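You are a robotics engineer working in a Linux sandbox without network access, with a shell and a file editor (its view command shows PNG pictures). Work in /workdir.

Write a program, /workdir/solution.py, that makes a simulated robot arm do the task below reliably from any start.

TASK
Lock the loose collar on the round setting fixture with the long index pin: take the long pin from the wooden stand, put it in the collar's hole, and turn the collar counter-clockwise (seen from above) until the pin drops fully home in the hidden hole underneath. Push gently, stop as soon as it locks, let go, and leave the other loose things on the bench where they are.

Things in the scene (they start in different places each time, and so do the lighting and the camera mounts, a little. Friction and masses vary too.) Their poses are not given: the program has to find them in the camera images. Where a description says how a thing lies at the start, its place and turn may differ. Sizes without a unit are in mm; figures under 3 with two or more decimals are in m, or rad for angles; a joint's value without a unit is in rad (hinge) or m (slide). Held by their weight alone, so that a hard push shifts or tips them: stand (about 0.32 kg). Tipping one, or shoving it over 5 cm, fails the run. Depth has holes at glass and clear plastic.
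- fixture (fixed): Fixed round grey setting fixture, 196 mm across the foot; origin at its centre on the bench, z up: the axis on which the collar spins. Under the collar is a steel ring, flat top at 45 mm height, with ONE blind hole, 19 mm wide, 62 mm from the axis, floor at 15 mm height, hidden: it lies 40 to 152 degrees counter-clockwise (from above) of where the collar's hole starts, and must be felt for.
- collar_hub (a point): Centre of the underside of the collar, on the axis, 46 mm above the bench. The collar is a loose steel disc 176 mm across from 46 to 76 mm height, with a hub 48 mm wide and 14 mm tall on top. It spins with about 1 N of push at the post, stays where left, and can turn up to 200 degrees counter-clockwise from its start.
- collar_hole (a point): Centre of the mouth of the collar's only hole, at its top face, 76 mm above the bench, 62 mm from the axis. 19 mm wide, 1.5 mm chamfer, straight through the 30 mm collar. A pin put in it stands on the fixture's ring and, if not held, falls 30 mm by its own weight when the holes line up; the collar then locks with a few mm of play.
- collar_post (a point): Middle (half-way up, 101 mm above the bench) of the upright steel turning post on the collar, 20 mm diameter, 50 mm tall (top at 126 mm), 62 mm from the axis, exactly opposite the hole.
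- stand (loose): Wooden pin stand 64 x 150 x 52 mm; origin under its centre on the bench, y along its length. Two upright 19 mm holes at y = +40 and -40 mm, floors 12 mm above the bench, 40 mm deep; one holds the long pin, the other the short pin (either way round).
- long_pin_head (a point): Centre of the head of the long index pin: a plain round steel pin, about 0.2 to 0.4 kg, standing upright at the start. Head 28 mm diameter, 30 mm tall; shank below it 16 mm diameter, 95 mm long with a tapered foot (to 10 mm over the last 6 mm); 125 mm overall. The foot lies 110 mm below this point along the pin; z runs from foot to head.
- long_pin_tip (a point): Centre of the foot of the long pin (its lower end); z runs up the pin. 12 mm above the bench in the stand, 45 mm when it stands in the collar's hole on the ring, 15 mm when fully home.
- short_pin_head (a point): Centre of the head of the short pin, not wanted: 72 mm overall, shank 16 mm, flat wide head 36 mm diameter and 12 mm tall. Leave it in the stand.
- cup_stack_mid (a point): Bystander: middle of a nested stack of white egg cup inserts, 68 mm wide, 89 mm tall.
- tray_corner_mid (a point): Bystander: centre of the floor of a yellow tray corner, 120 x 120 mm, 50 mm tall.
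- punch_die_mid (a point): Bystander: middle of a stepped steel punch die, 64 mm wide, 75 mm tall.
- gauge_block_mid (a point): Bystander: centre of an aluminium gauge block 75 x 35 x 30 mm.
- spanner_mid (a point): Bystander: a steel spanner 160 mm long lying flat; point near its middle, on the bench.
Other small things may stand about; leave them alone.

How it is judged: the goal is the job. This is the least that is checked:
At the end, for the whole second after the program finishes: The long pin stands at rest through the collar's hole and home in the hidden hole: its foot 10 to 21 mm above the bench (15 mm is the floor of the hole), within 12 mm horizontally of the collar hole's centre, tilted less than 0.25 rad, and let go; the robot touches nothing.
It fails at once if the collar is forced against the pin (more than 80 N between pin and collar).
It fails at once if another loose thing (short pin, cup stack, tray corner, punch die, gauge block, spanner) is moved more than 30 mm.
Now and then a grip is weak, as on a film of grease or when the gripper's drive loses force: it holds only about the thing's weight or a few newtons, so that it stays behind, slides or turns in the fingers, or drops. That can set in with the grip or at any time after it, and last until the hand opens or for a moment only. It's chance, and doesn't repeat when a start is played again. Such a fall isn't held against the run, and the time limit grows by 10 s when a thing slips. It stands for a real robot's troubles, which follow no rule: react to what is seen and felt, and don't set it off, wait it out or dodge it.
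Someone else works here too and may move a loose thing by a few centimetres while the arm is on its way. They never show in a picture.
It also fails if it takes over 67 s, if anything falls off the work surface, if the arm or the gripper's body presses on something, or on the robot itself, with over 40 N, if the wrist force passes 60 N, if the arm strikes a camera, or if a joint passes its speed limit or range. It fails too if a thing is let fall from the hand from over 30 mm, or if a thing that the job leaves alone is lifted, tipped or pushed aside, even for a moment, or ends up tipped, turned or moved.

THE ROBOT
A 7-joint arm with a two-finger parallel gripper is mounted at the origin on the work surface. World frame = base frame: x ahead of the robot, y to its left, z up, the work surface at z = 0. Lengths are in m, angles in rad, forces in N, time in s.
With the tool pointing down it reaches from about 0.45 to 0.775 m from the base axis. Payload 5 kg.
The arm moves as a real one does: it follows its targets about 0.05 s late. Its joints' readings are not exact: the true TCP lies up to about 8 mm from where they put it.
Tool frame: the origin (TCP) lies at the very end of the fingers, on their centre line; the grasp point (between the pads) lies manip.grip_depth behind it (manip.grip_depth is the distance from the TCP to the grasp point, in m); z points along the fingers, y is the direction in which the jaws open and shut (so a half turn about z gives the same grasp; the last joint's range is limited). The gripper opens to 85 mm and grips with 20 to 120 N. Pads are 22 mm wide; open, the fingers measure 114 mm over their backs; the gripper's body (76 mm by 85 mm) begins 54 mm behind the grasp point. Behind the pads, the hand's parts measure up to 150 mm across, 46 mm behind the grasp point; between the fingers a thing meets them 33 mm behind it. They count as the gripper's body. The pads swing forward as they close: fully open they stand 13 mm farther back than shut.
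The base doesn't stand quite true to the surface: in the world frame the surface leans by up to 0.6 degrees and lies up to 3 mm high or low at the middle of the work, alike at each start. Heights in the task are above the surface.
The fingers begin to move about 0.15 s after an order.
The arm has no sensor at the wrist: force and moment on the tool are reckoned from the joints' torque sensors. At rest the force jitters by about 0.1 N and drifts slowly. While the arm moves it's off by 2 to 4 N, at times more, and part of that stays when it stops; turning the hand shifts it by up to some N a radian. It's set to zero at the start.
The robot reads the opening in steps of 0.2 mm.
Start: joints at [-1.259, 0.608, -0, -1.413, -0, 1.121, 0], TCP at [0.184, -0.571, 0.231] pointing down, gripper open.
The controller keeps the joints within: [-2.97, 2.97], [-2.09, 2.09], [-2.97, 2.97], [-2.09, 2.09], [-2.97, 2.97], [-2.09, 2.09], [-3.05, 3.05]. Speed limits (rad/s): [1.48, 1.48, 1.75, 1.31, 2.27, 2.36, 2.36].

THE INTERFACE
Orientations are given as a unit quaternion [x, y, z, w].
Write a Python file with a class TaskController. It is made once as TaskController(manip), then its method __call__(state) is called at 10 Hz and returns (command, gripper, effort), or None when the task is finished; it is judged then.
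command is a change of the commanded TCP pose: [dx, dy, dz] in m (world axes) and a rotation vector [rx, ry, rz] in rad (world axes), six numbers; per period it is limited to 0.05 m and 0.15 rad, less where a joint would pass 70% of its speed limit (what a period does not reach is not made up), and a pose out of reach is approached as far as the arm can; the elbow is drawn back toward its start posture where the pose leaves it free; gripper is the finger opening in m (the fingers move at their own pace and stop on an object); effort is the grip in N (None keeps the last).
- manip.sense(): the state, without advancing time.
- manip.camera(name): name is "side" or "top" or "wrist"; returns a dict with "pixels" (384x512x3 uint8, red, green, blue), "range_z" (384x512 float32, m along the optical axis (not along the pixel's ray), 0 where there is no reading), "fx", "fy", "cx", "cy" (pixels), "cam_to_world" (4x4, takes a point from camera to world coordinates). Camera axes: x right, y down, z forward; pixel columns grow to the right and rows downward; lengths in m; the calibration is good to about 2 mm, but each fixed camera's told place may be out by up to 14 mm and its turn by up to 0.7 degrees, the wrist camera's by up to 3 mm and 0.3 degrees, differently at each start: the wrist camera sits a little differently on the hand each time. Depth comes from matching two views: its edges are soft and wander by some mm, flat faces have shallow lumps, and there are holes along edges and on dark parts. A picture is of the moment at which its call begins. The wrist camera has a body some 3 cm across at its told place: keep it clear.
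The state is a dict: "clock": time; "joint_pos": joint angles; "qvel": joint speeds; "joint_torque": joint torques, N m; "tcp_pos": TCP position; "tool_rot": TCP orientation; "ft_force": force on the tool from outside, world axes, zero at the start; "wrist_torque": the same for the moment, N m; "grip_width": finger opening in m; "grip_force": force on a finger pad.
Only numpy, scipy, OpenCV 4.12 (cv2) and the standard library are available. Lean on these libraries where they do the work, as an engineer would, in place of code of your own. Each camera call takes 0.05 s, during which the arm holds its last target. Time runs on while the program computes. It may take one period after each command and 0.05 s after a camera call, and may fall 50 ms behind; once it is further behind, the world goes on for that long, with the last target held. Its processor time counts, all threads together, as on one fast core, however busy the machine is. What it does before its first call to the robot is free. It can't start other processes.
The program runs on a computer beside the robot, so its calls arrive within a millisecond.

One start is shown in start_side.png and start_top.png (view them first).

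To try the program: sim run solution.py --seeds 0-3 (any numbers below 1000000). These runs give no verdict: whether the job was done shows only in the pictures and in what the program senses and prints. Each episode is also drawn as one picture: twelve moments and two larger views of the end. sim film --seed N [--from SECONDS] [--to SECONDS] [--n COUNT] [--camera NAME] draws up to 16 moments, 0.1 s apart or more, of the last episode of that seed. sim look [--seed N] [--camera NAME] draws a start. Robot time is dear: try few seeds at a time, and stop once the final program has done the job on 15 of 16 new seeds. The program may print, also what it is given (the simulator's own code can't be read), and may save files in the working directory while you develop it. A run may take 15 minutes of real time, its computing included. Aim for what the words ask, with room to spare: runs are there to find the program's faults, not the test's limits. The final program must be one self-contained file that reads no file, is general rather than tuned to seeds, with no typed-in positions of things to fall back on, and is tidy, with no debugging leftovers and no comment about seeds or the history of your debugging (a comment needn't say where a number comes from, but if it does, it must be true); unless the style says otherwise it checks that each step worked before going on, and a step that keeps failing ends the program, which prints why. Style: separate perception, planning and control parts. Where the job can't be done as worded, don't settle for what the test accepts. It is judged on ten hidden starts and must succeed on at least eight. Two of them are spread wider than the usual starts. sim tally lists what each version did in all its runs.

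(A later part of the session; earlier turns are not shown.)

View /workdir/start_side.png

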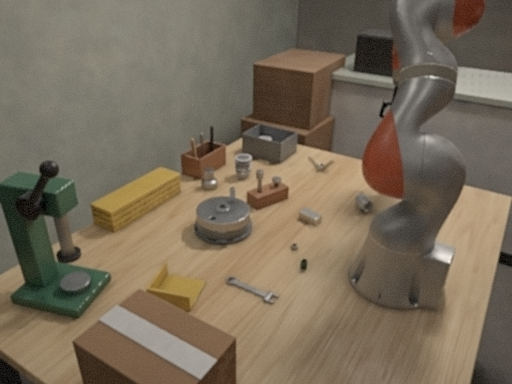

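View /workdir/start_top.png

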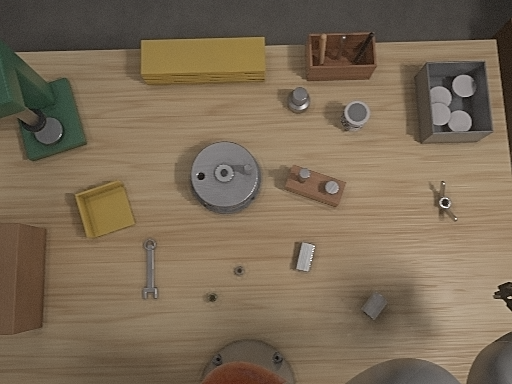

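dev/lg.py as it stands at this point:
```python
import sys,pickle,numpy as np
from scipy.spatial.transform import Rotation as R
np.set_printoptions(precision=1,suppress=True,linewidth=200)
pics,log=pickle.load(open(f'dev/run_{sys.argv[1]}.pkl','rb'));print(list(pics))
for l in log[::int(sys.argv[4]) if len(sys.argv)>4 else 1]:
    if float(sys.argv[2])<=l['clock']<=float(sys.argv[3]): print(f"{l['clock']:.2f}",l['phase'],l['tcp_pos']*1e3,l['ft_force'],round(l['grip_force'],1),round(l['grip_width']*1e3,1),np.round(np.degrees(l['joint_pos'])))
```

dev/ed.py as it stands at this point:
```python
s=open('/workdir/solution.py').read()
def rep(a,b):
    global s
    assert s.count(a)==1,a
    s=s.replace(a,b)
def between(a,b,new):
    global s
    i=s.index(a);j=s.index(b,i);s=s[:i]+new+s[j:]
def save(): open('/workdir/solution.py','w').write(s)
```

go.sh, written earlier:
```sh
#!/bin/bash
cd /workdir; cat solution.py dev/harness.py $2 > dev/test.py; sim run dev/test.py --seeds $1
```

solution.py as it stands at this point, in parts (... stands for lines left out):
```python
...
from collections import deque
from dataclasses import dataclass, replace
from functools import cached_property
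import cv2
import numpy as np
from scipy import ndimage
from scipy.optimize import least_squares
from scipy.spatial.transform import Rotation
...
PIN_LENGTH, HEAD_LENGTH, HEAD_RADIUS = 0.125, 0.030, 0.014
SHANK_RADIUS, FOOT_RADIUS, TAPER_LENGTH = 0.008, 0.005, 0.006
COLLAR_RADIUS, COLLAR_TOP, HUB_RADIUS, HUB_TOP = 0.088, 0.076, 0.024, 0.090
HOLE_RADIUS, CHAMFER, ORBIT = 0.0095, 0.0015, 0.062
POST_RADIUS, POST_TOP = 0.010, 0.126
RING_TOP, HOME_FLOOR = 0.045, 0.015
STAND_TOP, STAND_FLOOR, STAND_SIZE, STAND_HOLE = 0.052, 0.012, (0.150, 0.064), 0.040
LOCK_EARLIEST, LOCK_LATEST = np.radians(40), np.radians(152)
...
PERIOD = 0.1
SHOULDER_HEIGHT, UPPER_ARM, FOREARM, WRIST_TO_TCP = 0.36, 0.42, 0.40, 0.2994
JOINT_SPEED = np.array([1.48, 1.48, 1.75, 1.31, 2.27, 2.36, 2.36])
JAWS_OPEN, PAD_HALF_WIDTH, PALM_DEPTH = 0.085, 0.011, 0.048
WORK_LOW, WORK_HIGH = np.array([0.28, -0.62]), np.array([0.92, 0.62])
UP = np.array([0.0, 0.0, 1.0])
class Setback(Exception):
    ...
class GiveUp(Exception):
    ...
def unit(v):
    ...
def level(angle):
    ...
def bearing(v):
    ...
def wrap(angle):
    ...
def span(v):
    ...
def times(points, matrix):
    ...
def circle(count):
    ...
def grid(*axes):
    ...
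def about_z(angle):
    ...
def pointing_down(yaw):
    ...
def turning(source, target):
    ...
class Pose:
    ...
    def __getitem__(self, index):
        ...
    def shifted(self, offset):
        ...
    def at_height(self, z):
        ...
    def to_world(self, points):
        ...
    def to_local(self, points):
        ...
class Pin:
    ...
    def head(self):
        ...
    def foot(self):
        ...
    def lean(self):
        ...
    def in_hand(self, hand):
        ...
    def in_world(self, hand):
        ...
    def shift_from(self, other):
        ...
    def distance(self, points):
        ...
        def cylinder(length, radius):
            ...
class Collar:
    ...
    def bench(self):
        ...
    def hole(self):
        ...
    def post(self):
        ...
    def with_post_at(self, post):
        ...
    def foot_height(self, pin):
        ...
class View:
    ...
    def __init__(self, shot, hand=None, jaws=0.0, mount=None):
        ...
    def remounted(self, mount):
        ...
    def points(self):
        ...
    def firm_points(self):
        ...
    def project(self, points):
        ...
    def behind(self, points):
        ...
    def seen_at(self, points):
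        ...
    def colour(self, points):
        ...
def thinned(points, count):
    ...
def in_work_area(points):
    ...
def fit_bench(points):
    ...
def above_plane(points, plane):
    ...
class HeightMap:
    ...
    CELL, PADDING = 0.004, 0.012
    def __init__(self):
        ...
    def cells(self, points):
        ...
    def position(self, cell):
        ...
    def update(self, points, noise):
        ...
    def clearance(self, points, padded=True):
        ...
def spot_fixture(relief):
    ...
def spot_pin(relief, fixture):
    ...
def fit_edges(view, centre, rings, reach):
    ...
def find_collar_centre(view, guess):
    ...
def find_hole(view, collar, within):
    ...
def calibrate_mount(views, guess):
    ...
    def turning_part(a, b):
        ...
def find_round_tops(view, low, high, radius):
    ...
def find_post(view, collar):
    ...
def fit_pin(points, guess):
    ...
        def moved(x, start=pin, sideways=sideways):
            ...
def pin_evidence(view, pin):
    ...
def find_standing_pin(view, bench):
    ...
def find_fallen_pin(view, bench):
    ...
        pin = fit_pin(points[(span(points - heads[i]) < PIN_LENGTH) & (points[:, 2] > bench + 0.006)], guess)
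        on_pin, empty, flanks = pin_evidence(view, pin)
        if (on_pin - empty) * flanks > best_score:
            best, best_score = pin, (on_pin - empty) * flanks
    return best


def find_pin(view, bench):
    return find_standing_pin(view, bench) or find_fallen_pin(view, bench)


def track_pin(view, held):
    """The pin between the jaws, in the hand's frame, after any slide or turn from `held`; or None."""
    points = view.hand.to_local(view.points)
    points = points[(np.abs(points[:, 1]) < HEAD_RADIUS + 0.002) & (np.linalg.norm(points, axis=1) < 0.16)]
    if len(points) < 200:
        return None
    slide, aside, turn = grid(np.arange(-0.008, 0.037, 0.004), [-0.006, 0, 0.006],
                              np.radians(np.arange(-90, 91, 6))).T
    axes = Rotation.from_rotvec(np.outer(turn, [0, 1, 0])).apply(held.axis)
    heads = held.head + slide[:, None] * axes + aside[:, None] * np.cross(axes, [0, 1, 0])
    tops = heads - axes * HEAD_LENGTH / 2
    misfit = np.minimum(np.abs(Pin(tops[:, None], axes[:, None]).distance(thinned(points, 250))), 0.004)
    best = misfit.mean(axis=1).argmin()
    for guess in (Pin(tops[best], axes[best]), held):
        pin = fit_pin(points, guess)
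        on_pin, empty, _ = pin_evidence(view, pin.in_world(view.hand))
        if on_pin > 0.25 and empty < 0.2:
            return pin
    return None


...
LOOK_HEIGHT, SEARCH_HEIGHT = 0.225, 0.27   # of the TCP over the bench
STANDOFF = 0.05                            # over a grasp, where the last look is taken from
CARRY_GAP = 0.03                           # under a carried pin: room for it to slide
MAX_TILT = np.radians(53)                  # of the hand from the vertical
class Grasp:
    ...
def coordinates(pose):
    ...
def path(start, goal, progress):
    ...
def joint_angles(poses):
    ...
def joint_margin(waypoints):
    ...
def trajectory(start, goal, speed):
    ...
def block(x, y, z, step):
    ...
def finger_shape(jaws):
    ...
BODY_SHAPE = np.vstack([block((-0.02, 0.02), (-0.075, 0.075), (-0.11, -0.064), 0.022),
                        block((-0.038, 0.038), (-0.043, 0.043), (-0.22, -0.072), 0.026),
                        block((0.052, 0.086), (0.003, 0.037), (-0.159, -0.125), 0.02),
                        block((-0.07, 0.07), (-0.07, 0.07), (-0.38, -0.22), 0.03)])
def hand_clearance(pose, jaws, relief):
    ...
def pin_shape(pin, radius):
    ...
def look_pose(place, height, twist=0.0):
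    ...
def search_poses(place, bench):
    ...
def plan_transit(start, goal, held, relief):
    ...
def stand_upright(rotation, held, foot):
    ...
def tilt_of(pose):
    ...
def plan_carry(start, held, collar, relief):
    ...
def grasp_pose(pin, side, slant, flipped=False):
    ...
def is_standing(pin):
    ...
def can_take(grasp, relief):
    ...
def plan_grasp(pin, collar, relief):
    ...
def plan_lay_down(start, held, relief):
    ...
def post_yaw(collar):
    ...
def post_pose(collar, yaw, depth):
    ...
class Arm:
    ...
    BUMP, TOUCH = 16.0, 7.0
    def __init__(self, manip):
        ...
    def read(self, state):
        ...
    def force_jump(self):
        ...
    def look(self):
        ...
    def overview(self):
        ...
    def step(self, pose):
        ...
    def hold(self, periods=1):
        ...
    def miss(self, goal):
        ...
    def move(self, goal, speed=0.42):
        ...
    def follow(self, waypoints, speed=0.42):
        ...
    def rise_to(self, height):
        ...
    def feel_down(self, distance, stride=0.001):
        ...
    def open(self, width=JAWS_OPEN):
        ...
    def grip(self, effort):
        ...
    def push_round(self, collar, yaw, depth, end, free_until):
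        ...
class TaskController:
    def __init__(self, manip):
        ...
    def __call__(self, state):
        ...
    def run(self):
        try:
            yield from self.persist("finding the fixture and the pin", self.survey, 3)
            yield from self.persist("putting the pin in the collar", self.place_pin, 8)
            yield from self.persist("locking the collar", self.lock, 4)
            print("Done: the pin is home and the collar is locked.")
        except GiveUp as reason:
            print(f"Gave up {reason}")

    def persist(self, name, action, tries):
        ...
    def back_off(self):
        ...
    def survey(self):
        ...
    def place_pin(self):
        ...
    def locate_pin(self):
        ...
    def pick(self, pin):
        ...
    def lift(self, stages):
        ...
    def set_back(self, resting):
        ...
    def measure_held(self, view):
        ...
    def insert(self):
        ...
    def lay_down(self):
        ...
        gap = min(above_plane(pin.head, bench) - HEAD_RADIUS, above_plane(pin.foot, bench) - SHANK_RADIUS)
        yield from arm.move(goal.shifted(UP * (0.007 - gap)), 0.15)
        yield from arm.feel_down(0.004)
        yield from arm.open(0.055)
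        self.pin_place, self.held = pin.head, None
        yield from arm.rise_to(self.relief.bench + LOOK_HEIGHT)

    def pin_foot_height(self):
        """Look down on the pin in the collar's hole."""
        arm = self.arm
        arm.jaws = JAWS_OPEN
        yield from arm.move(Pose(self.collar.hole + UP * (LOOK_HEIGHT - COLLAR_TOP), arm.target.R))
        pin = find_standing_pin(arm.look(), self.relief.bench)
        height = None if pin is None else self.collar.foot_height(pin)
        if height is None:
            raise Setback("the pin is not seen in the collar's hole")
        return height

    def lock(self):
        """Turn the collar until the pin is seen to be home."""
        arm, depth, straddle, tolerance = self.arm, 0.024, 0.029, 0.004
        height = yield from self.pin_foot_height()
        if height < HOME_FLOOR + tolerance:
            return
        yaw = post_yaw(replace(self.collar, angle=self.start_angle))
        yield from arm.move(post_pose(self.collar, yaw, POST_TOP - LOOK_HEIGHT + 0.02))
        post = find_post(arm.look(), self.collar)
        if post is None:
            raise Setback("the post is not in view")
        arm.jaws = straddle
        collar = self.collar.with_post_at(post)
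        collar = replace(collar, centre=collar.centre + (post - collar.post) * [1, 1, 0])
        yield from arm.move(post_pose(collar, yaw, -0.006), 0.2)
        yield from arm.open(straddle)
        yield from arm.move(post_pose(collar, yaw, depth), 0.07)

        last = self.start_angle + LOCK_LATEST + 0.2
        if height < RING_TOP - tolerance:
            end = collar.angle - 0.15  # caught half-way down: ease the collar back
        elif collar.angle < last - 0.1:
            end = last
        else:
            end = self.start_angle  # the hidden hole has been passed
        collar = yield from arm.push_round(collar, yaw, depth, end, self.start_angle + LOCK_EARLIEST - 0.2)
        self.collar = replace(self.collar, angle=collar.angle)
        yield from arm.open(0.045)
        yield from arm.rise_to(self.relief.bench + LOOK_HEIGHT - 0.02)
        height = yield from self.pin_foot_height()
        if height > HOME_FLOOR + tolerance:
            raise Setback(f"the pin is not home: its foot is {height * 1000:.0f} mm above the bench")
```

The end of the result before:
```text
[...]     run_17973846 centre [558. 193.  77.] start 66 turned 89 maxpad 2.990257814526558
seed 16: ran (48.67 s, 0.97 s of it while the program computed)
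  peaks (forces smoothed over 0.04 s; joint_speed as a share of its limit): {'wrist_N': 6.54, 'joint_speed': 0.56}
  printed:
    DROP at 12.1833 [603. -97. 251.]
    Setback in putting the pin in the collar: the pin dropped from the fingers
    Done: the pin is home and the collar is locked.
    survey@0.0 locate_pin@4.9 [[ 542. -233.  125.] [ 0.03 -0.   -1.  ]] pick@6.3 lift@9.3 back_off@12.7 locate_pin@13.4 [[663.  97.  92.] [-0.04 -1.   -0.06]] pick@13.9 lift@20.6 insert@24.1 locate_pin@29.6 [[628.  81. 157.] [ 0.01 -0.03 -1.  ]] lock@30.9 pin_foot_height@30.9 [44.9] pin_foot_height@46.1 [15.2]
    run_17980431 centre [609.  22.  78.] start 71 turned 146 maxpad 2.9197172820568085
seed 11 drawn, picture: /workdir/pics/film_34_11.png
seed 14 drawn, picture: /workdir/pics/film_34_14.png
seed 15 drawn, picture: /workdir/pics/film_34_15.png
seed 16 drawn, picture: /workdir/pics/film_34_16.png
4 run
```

```bash
cd /workdir; python3 dev/lg.py 18017444 33.3 35.2; python3 dev/lg.py 17990366 27.5 37.5 3 | tail -n +2
```

```text
['3.2_0', '5.1_1', '7.4_2', '8.1_3', '9.6_4', '10.3_5', '10.8_6', '11.8_7', '11.8_8', '15.3_9', '19.1_10', '21.7_11', '22.3_12', '22.7_13', '22.7_14', '24.5_15', '28.4_16', '31.0_17', '33.7_18', '34.2_19', '38.0_20', '40.5_21', '43.2_22', '43.7_23', '44.2_24', '44.2_25', '47.7_26', '48.2_27', '48.8_28', '51.8_29', '54.8_30', '55.1_31', '56.4_32', '69.5_33']
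33.37 pick [ 587.6 -186.9   17.5] [-0.9  0.3 -1.3] 0.0 55.0 [  1.  75. -13. -50. -17.  84. 138.]
33.47 pick [ 587.6 -186.9   16.5] [-0.7 -0.3 -0.5] 0.0 55.0 [  1.  75. -13. -50. -17.  84. 138.]
33.57 pick [ 587.7 -186.9   15.5] [-1.3 -0.4 -0.8] 0.0 55.0 [  1.  76. -13. -50. -17.  84. 138.]
33.67 pick [ 587.6 -186.9   14.5] [-0.8  0.2 -0.2] 0.0 55.0 [  1.  76. -13. -50. -17.  84. 138.]
33.82 pick [ 587.6 -186.9   14. ] [-1.1  0.7  0.3] 0.0 55.0 [  1.  76. -13. -50. -17.  84. 138.]
33.92 pick [ 587.6 -186.9   14.1] [-1.3  0.3  0.2] 0.0 49.1 [  1.  76. -13. -50. -17.  84. 138.]
34.02 pick [ 587.6 -186.9   14.1] [-1.2  0.5  0.3] 0.0 34.2 [  1.  76. -13. -50. -17.  84. 138.]
34.12 pick [ 587.7 -186.9   14.2] [-1.6  0.9  3.9] 70.7 25.5 [  1.  76. -13. -50. -17.  84. 138.]
34.22 pick [ 587.7 -186.9   14.2] [-1.3  0.8  3.9] 70.7 25.5 [  1.  76. -13. -50. -17.  84. 138.]
34.37 lift [ 587.5 -186.9   16.4] [ 0.4 -0.4 -1.1] 9.9 27.5 [  1.  75. -13. -50. -17.  84. 138.]
34.47 lift [ 587.4 -186.9   25.7] [-0.4  0.5 -0.4] 2.0 26.8 [  2.  75. -13. -50. -17.  85. 137.]
34.57 lift [ 587.9 -187.    34.7] [ 0.6 -0.4  5.3] 3.1 11.8 [  2.  74. -13. -51. -17.  85. 137.]
34.67 back_off [ 587.8 -187.    36.5] [-0.1  0.1  4.2] 2.5 0.2 [  2.  74. -14. -51. -17.  85. 137.]
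34.77 back_off [ 587.7 -186.9   36.3] [ 0.8 -0.1  4.1] 2.5 0.0 [  2.  74. -14. -51. -17.  85. 137.]
34.87 back_off [ 587.7 -187.    36.3] [ 0.8 -0.2  4.3] 2.6 0.0 [  2.  74. -14. -51. -17.  85. 137.]
34.97 back_off [ 587.7 -187.    36.3] [ 0.4 -0.5  2.3] 1.6 6.0 [  2.  74. -14. -51. -17.  85. 137.]
35.07 back_off [ 587.6 -186.9   36.1] [ 0.6  0.  -1. ] 0.0 20.8 [  2.  74. -14. -51. -17.  85. 137.]
35.17 back_off [ 587.6 -186.9   36.1] [-0.   0.1 -0.7] 0.0 35.8 [  2.  74. -14. -51. -17.  85. 137.]
27.74 lay_down [ 565.8 -134.9  219.8] [-0.1  1.3  0.6] 0.0 55.0 [-32.  30.  15. -93.  10.  51. -72.]
28.04 locate_pin [ 565.6 -135.   224.7] [1.  0.6 0.6] 0.0 55.0 [-31.  30.  14. -93.  10.  51. -72.]
28.34 locate_pin [ 564.3 -136.6  224.5] [1.3 1.8 0.2] 0.0 84.9 [-24.  31.   9. -89.   3.  56. -64.]
28.64 locate_pin [ 563.6 -137.7  224.7] [ 1.3  1.4 -0. ] 0.0 85.1 [-18.  33.   6. -86.  -3.  62. -58.]
29.12 pick [ 563.3 -138.1  224.7] [ 1.5  1.9 -0.3] 0.0 85.1 [-17.  33.   5. -85.  -3.  62. -56.]
29.42 pick [ 563.  -138.5  224.7] [ 2.   0.2 -0. ] 0.0 85.1 [-13.  34.   1. -84.  -3.  64. -44.]
29.72 pick [ 562.6 -138.9  224.7] [ 1.9  1.6 -0.4] 0.0 85.1 [ -8.  35.  -5. -82.  -4.  67. -24.]
30.02 pick [ 562.2 -139.4  224.7] [ 1.5  1.3 -0. ] 0.0 85.1 [ -3.  37. -10. -79.  -4.  70.  -5.]
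30.32 pick [ 561.7 -139.9  224.7] [1.8 0.7 1. ] 0.0 85.1 [  1.  40. -14. -77.  -5.  73.  14.]
30.62 pick [ 561.2 -140.4  224.7] [ 2.  -0.2  0.5] 0.0 85.1 [  5.  42. -18. -75.  -5.  76.  33.]
30.92 pick [ 560.8 -140.9  224.7] [0.5 0.2 1.4] 0.0 85.1 [  8.  45. -22. -72.  -5.  79.  52.]
31.22 pick [ 560.3 -141.4  224.7] [ 1.2 -0.1  0.1] 0.0 85.1 [ 11.  48. -25. -70.  -5.  82.  70.]
31.52 pick [ 559.8 -141.9  224.7] [1.3 0.5 1.8] 0.0 85.1 [ 13.  50. -29. -67.  -5.  86.  89.]
31.82 pick [ 559.4 -142.4  224.7] [1.  1.8 0.3] 0.0 85.1 [ 15.  54. -32. -65.  -5.  89. 107.]
32.12 pick [ 559.  -142.8  224.7] [0.2 1.1 0.9] 0.0 85.1 [ 16.  56. -33. -63.  -6.  91. 121.]
32.42 pick [ 558.9 -142.9  224.7] [-0.   1.4  1. ] 0.0 85.1 [ 16.  56. -32. -62.  -7.  92. 126.]
32.72 pick [ 559.  -142.9  209.3] [0.3 2.  1. ] 0.0 85.1 [ 15.  57. -30. -63.  -8.  91. 127.]
33.02 pick [ 559.1 -142.9  153.9] [0.9 2.4 0.4] 0.0 85.1 [ 13.  60. -27. -64.  -9.  86. 130.]
33.32 pick [ 558.8 -142.9   88.7] [0.4 1.4 0.1] 0.0 85.1 [ 12.  65. -24. -63.  -9.  82. 133.]
33.62 pick [ 558.8 -142.9   62.6] [0.6 1.5 1. ] 0.0 85.1 [ 11.  68. -23. -63. -10.  80. 135.]
33.97 pick [ 556.9 -142.8   63. ] [0.6 1.8 1.1] 0.0 85.1 [ 11.  67. -22. -64. -11.  80. 135.]
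34.27 pick [ 556.4 -142.8   63.3] [0.5 1.6 1.6] 0.0 79.5 [ 11.  67. -21. -64. -12.  80. 136.]
34.57 pick [ 556.4 -142.8   62.9] [0.9 2.4 1. ] 0.0 55.0 [ 10.  67. -20. -64. -12.  80. 136.]
34.87 pick [ 556.5 -142.8   53.9] [0.1 2.4 0.9] 0.0 55.0 [ 10.  67. -19. -63. -13.  80. 137.]
35.17 pick [ 556.4 -142.8   34.5] [1.1 1.9 2.2] 0.0 55.0 [  9.  69. -18. -63. -13.  79. 138.]
35.47 pick [ 556.4 -142.8   21.8] [0.8 1.8 0.2] 0.0 55.0 [  9.  70. -17. -62. -14.  78. 138.]
35.77 pick [ 556.4 -142.8   19.7] [0.4 2.6 0.4] 0.0 55.0 [  9.  70. -17. -62. -14.  78. 139.]
36.07 pick [ 556.4 -142.8   16.7] [0.4 1.9 1.2] 0.0 55.0 [  8.  71. -16. -62. -14.  78. 139.]
36.37 pick [ 556.4 -142.8   13.7] [0.1 2.7 0.8] 0.0 55.0 [  8.  71. -16. -62. -15.  78. 139.]
36.72 pick [ 556.4 -142.8   13.3] [0.1 2.2 0.6] 0.0 34.2 [  8.  71. -16. -62. -15.  78. 139.]
37.07 lift [ 556.3 -142.7   15.6] [ 0.1  3.1 -2.1] 70.7 25.5 [  8.  71. -15. -62. -15.  78. 139.]
37.37 lift [ 556.6 -142.8   35.4] [ 0.4  2.7 -1.7] 70.6 25.5 [  8.  69. -15. -63. -16.  79. 139.]
```

```bash
cd /workdir; python3 - <<'E'
import sys;sys.path.insert(0,'dev')
from ed import *
between('def find_pin(','def track_pin','')
rep('''            yield from self.persist("locking the collar", self.lock, 4)
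            print("Done: the pin is home and the collar is locked.")''','''            height = yield from self.persist("locking the collar", self.lock, 4)
            print(f"Done: the collar is locked, with the pin's foot seen {height * 1000:.1f} mm above the bench.")''')
rep('''        if height < HOME_FLOOR + tolerance:
            return
''','''        if height < HOME_FLOOR + tolerance:
            return height
''')
rep('''mm above the bench")
''','''mm above the bench")
        return height
''')
rep('"""Turn the collar until the pin is seen to be home."""','"""Turn the collar until it locks; returns the height at which the pin\'s foot is then seen."""')
save()
E
cat > dev/odd.py <<'E'
_gp=grasp_pose
def grasp_pose(pin,side,slant,flipped=False):
    return _gp(pin,side,np.radians(12) if is_standing(pin) and slant==0 else slant,flipped)
_call=TaskController.__call__
def _c(s,st):
    if s.phase=='pin_foot_height' and 0.2<st['grip_force']<2:
        s.n=getattr(s,'n',0)+1
        if s.n==12: st=dict(st,grip_force=5.0); print('FAKE STOP')
    return _call(s,st)
TaskController.__call__=_c
E
dev/go.sh 17 dev/odd.py; python3 -m pyflakes solution.py 2>&1 | head; awk 'length>120' solution.py; sed -n '/^# -* control/,$p' solution.py
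```

```text
seed 17: ran (41.2 s, 0.55 s of it while the program computed)
  peaks (forces smoothed over 0.04 s; joint_speed as a share of its limit): {'wrist_N': 7.82, 'joint_speed': 0.49}
  printed:
    FAKE STOP
    Setback in locking the collar: the pin is not home: its foot is 44 mm above the bench
    Done: the collar is locked, with the pin's foot seen 14.3 mm above the bench.
    survey@0.0 locate_pin@4.5 [[ 535. -405.  129.] [ 0.01 -0.02 -1.  ]] pick@6.2 lift@9.2 insert@13.2 locate_pin@19.1 [[585. -28. 159.] [ 0.02 -0.02 -1.  ]] lock@19.9 pin_foot_height@19.9 [44.0] pin_foot_height@26.6 [43.9] back_off@27.6 lock@27.9 pin_foot_height@27.9 [43.8] pin_foot_height@38.5 [14.3]
    run_18134962 centre [591. -91.  81.] start 93 turned 105 maxpad 5.0
seed 17 drawn, picture: /workdir/pics/film_35_17.png
1 run
        makeshift = [Grasp(grasp_pose(pin, Rotation.from_rotvec(roll * pin.axis).apply(UP), pin.lean + tilt, flip), jaws)
# ------------------------------------------------------------------- control

class Arm:
    """Motion, gripper and cameras.  Methods that take time are generators of commands."""
    BUMP, TOUCH = 16.0, 7.0

    def __init__(self, manip):
        self.manip = manip
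        self.forces = deque(maxlen=6)
        self.read(manip.sense())
        self.target = self.pose
        self.jaws, self.effort, self.gripping = JAWS_OPEN, 40.0, False
        self.mount = None

    def read(self, state):
        self.pose = Pose(np.array(state["tcp_pos"]), Rotation.from_quat(state["tool_rot"]))
        self.width, self.pad_force = state["grip_width"], state["grip_force"]
        self.forces.append(np.array(state["ft_force"]))

    @property
    def force_jump(self):
        """The tool force less its recent level, which takes out the sensor's wandering bias."""
        return np.linalg.norm(self.forces[-1] - np.median(self.forces, axis=0))

    def look(self):
        self.read(self.manip.sense())
        return View(self.manip.camera("wrist"), self.pose, self.width, self.mount)

    def overview(self):
        return View(self.manip.camera("top"))

    def step(self, pose):
        change = np.r_[pose.p - self.target.p, (pose.R * self.target.R.inv()).as_rotvec()]
        self.target = pose
        yield change, self.jaws, self.effort
        if self.gripping and self.width < 2 * HEAD_RADIUS - 0.007:
            self.gripping = False
            raise Setback("the pin dropped from the fingers")

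    def hold(self, periods=1):
        for _ in range(periods):
            yield from self.step(self.target)

    def miss(self, goal):
        return np.linalg.norm(self.pose.p - goal.p) + 0.15 * (self.pose.R * goal.R.inv()).magnitude()

    def move(self, goal, speed=0.42):
        """Go to a pose, making up for whatever the robot's own limits cut off on the way."""
        for _ in range(3):
            if self.miss(goal) < 0.0004:
                return
            poses = trajectory(self.target, goal, speed)
            for i in range(1, len(poses.p)):
                yield from self.step(poses[i])
                if self.force_jump > self.BUMP:
                    yield from self.step(poses[max(i - 2, 0)])
                    raise Setback("the hand bumped into something")
            yield from self.hold()
            if self.miss(goal) < 0.0015:
                return
            yield from self.hold()
            self.target = self.pose
        raise Setback("a pose is out of reach")

    def follow(self, waypoints, speed=0.42):
        for pose in waypoints:
            yield from self.move(pose, speed)

    def rise_to(self, height):
        if self.target.p[2] < height:
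            yield from self.move(self.target.at_height(height), 0.25)

    def feel_down(self, distance, stride=0.001):
        """Creep down; on touching something ease off and return False."""
        rest = np.median(self.forces, axis=0)
        count = int(np.ceil(distance / stride))
        for _ in range(count):
            yield from self.step(self.target.shifted(-UP * distance / count))
            if np.linalg.norm(self.forces[-1] - rest) > self.TOUCH:
                yield from self.step(self.target.shifted(UP * 0.002))
                return False
        return True

    def open(self, width=JAWS_OPEN):
        self.jaws, self.gripping = width, False
        for _ in range(15):
            if abs(self.width - width) < 0.003:
                return
            yield from self.hold()
        raise Setback("the jaws did not reach their opening")

    def grip(self, effort):
        self.jaws, self.effort = 0.0, effort
        widths = deque(maxlen=2)
        for i in range(15):
            yield from self.hold()
            widths.append(self.width)
            if i >= 3 and np.ptp(widths) < 0.0005:
                break
        if abs(self.width - 2 * HEAD_RADIUS) > 0.005:
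            raise Setback("the fingers did not close on the pin's head")
        self.gripping = True

    def push_round(self, collar, yaw, depth, end, free_until):
        """Push the post towards the hole bearing `end` until it resists.  Returns the collar as left."""
        stride, free_stride, resisting, gentle = 0.0014, 0.003, 2.2, 1.2
        direction = np.sign(end - collar.angle)
        slack = (self.jaws / 2 - POST_RADIUS) / ORBIT
        angle, pace = collar.angle, 0.0
        while direction * (end - angle) > -slack and self.pad_force < resisting and self.force_jump < self.TOUCH:
            wanted = free_stride if direction > 0 and angle < free_until else stride
            pace = min(pace + 0.0007, wanted / 2 if self.pad_force > gentle else wanted)
            angle += direction * pace / ORBIT
            yield from self.step(post_pose(replace(collar, angle=angle), yaw, depth))
        collar = replace(collar, angle=angle - direction * slack)
        yield from self.step(post_pose(collar, yaw, depth))
        return collar


# ---------------------------------------------------------------------- task

class TaskController:
    def __init__(self, manip):
        self.arm = Arm(manip)
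        self.relief = HeightMap()
        self.collar = None       # as last seen or pushed
        self.start_angle = None  # of the collar's hole at the start
        self.pin_place = None    # where to look for the pin first
        self.held = None         # the pin in the hand's frame
        self.commands = self.run()

    def __call__(self, state):
        self.arm.read(state)
        return next(self.commands, None)

    def run(self):
        try:
            yield from self.persist("finding the fixture and the pin", self.survey, 3)
            yield from self.persist("putting the pin in the collar", self.place_pin, 8)
            height = yield from self.persist("locking the collar", self.lock, 4)
            print(f"Done: the collar is locked, with the pin's foot seen {height * 1000:.1f} mm above the bench.")
        except GiveUp as reason:
            print(f"Gave up {reason}")

    def persist(self, name, action, tries):
        reason = None
        for attempt in range(tries):
            try:
                if attempt:
                    yield from self.back_off()
                return (yield from action())
            except Setback as setback:
                reason = setback
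                print(f"Setback in {name}: {reason}")
        raise GiveUp(f"{name} after {tries} tries: {reason}")

    def back_off(self):
        arm = self.arm
        yield from arm.hold(2)
        arm.target = arm.pose
        if not arm.gripping:
            if self.held is not None:
                self.pin_place, self.held = arm.pose.p, None
            if arm.jaws == 0:
                yield from arm.open(0.05)
            yield from arm.rise_to(self.relief.bench + LOOK_HEIGHT)

    def survey(self):
        arm = self.arm
        points = arm.overview().points
        rough = HeightMap()
        rough.update(points, noise=0.010)
        fixture = spot_fixture(rough)
        pin = spot_pin(rough, fixture)

        arm.mount, views = None, []
        for twist in (np.pi / 2, 0.0):
            yield from arm.move(look_pose(fixture, LOOK_HEIGHT + 0.01, twist))
            views.append(arm.look())
        arm.mount = calibrate_mount(views, fixture)
        view = views[-1].remounted(arm.mount)
        centre = find_collar_centre(view, fixture)
        self.start_angle = bearing(find_hole(view, Collar(centre, 0.0), np.pi) - centre)
        self.collar = Collar(centre, self.start_angle)

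        top_error = (fixture - centre) * [1, 1, 0]
        self.pin_place = pin - top_error
        self.relief.bench = self.collar.bench
        of_pin = (span(points - pin) < 0.035) & (points[:, 2] > STAND_TOP + 0.02)
        self.relief.update(points[~of_pin] - top_error, noise=0.010)

    def place_pin(self):
        """Get the pin standing free in the collar's hole, from wherever it is now."""
        arm = self.arm
        for _ in range(4):
            if not arm.gripping:
                pin = yield from self.locate_pin()
                if self.collar.foot_height(pin) is not None:
                    return
                yield from self.pick(pin)
            route = plan_carry(arm.target, self.measure_held(arm.look()), self.collar, self.relief)
            if route:
                yield from arm.follow(route, 0.3)
                yield from self.insert()
            else:
                yield from self.lay_down()
        raise Setback("the pin does not stay in the hole")

    def locate_pin(self):
        arm, bench = self.arm, self.relief.bench
        arm.jaws = JAWS_OPEN
        first = look_pose(self.pin_place, bench + LOOK_HEIGHT, np.clip(coordinates(arm.target)[3], -2.5, 2.5))
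        for pose in [first] + search_poses(self.pin_place, bench):
            yield from arm.move(pose)
            view = arm.look()
            post = find_post(view, self.collar)
            if post is not None:
                self.collar = self.collar.with_post_at(post)
            pin = find_standing_pin(view, bench)
            if pin is None:
                self.relief.update(view.firm_points, noise=0.004)
                pin = find_fallen_pin(view, bench)
            if pin is not None:
                self.pin_place = pin.top + pin.axis * PIN_LENGTH / 3
                return pin
        raise Setback("the pin is nowhere to be seen")

    def pick(self, pin):
        arm = self.arm
        grasp = plan_grasp(pin, self.collar, self.relief)
        held, standing = pin.in_hand(grasp.pose), is_standing(pin)
        over = grasp.pose.shifted(UP * STANDOFF)
        if not standing:
            yield from arm.move(over.at_height(max(arm.target.p[2], over.p[2])))
        yield from arm.move(over, 0.25)

        # Look again on the way in: the pin may have rolled, or its stand been moved.
        view = arm.look()
        seen = find_standing_pin(view, self.relief.bench) if standing else fit_pin(view.points, pin)
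        if seen is None or seen.shift_from(pin) > 0.015 or not standing and pin_evidence(view, seen)[0] < 0.4:
            raise Setback("the pin is no longer where it was")
        rotation = turning(pin.axis, seen.axis) * grasp.pose.R
        goal = Pose(seen.head - rotation.apply(held.head), rotation)
        yield from arm.move(goal.shifted(UP * STANDOFF))
        yield from arm.open(grasp.jaws)
        if standing:
            yield from arm.move(goal, 0.1)
        else:
            yield from arm.move(goal.shifted(UP * 0.007), 0.07)
            if not (yield from arm.feel_down(0.007)):
                yield from arm.move(arm.target.shifted(UP * 0.002))
        between = track_pin(arm.look(), seen.in_hand(arm.pose))
        if between is None or np.linalg.norm(between.head - held.head) > 0.007:
            raise Setback("the pin is not between the fingers")
        yield from arm.grip(45.0 if standing else 70.0)
        self.held = between
        yield from self.lift([0.022, HUB_TOP + CARRY_GAP - STAND_FLOOR] if standing else [0.022])

    def lift(self, stages):
        """Lift straight up, checking at each stage that the grip holds; if not, set the pin back."""
        arm = self.arm
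        start, first = arm.target, self.measure_held(arm.look())
        for height in stages:
            yield from arm.move(start.shifted(UP * height), 0.25)
            held = self.measure_held(arm.look())
            if (arm.pad_force < arm.effort / 2 or np.linalg.norm(held.head - first.head) > 0.003
                    or held.axis @ first.axis < np.cos(0.12)):
                yield from self.set_back(first.in_world(start))
                raise Setback("the grip was weak and the pin has been set back")

    def set_back(self, resting):
        """Lower a sliding pin by stages, each short enough to be safe if it drops out meanwhile."""
        arm = self.arm
        for _ in range(8):
            pin = self.held.in_world(arm.pose)
            height = pin.head[2] - resting.head[2]
            if height < 0.008:
                break
            aside = (resting.foot - pin.foot) * [1, 1, 0] * is_standing(resting)
            stage = max(height - 0.055, min(height - 0.004, 0.015))
            yield from arm.move(arm.target.shifted(aside - UP * stage), 0.2)
            self.measure_held(arm.look())
        else:
            raise Setback("the pin could not be set back")
        yield from arm.open(0.05)

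    def measure_held(self, view):
        held = track_pin(view, self.held)
        if held is None:
            raise Setback("the pin cannot be seen in the fingers")
        self.held = held
        return held

    def insert(self):
        arm, above, seat = self.arm, 0.003, COLLAR_TOP - RING_TOP - 0.002
        view = arm.look()
        held = self.measure_held(view)
        pin = held.in_world(arm.pose)
        if pin.lean > 0.3:
            raise Setback("the pin turned in the fingers")

        # Measure foot and hole in one picture, from a height at which the pin just leaves the hole in view.
        sight = pin.foot - view.origin
        hover = np.clip(1.8 * HOLE_RADIUS * -sight[2] / max(span(sight), 0.01), 0.02, 0.07)
        if not 0.9 * hover < pin.foot[2] - self.collar.hole[2] < 1.5 * hover:
            yield from arm.move(stand_upright(arm.target.R, held, self.collar.hole + UP * hover), 0.2)
            view = arm.look()
            held = self.measure_held(view)
        hole = find_hole(view, self.collar, 0.6)
        self.collar = self.collar.with_post_at(2 * self.collar.centre - hole)
        yield from arm.move(stand_upright(arm.target.R, held, hole + UP * (above + 0.007)), 0.2)
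        held = self.measure_held(arm.look())
        yield from arm.move(stand_upright(arm.target.R, held, hole + UP * above), 0.05)

        entry = above + TAPER_LENGTH + CHAMFER
        if (yield from arm.feel_down(entry)):
            yield from arm.feel_down(above + seat - entry, 0.0015)
        depth = hole[2] - self.measure_held(arm.look()).in_world(arm.pose).foot[2]
        if depth < seat - 0.010:
            yield from arm.move(arm.target.shifted(UP * (depth + CARRY_GAP)), 0.08)
            raise Setback("the pin did not go into the hole")
        yield from arm.open()
        self.pin_place, self.held = hole, None
        yield from arm.rise_to(self.relief.bench + LOOK_HEIGHT)

    def lay_down(self):
        arm = self.arm
        *route, goal = plan_lay_down(arm.target, self.held, self.relief)
        yield from arm.follow(route, 0.3)
        view = arm.look()
        pin, bench = self.measure_held(view).in_world(goal), fit_bench(view.points)
        gap = min(above_plane(pin.head, bench) - HEAD_RADIUS, above_plane(pin.foot, bench) - SHANK_RADIUS)
        yield from arm.move(goal.shifted(UP * (0.007 - gap)), 0.15)
        yield from arm.feel_down(0.004)
        yield from arm.open(0.055)
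        self.pin_place, self.held = pin.head, None
        yield from arm.rise_to(self.relief.bench + LOOK_HEIGHT)

    def pin_foot_height(self):
        """Look down on the pin in the collar's hole."""
        arm = self.arm
        arm.jaws = JAWS_OPEN
        yield from arm.move(Pose(self.collar.hole + UP * (LOOK_HEIGHT - COLLAR_TOP), arm.target.R))
        pin = find_standing_pin(arm.look(), self.relief.bench)
        height = None if pin is None else self.collar.foot_height(pin)
        if height is None:
            raise Setback("the pin is not seen in the collar's hole")
        return height

    def lock(self):
        """Turn the collar until it locks; returns the height at which the pin's foot is then seen."""
        arm, depth, straddle, tolerance = self.arm, 0.024, 0.029, 0.004
        height = yield from self.pin_foot_height()
        if height < HOME_FLOOR + tolerance:
            return height
        yaw = post_yaw(replace(self.collar, angle=self.start_angle))
        yield from arm.move(post_pose(self.collar, yaw, POST_TOP - LOOK_HEIGHT + 0.02))
        post = find_post(arm.look(), self.collar)
        if post is None:
            raise Setback("the post is not in view")
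        arm.jaws = straddle
        collar = self.collar.with_post_at(post)
        collar = replace(collar, centre=collar.centre + (post - collar.post) * [1, 1, 0])
        yield from arm.move(post_pose(collar, yaw, -0.006), 0.2)
        yield from arm.open(straddle)
        yield from arm.move(post_pose(collar, yaw, depth), 0.07)

        last = self.start_angle + LOCK_LATEST + 0.2
        if height < RING_TOP - tolerance:
            end = collar.angle - 0.15  # caught half-way down: ease the collar back
        elif collar.angle < last - 0.1:
            end = last
        else:
            end = self.start_angle  # the hidden hole has been passed
        collar = yield from arm.push_round(collar, yaw, depth, end, self.start_angle + LOCK_EARLIEST - 0.2)
        self.collar = replace(self.collar, angle=collar.angle)
        yield from arm.open(0.045)
        yield from arm.rise_to(self.relief.bench + LOOK_HEIGHT - 0.02)
        height = yield from self.pin_foot_height()
        if height > HOME_FLOOR + tolerance:
            raise Setback(f"the pin is not home: its foot is {height * 1000:.0f} mm above the bench")
        return height
```

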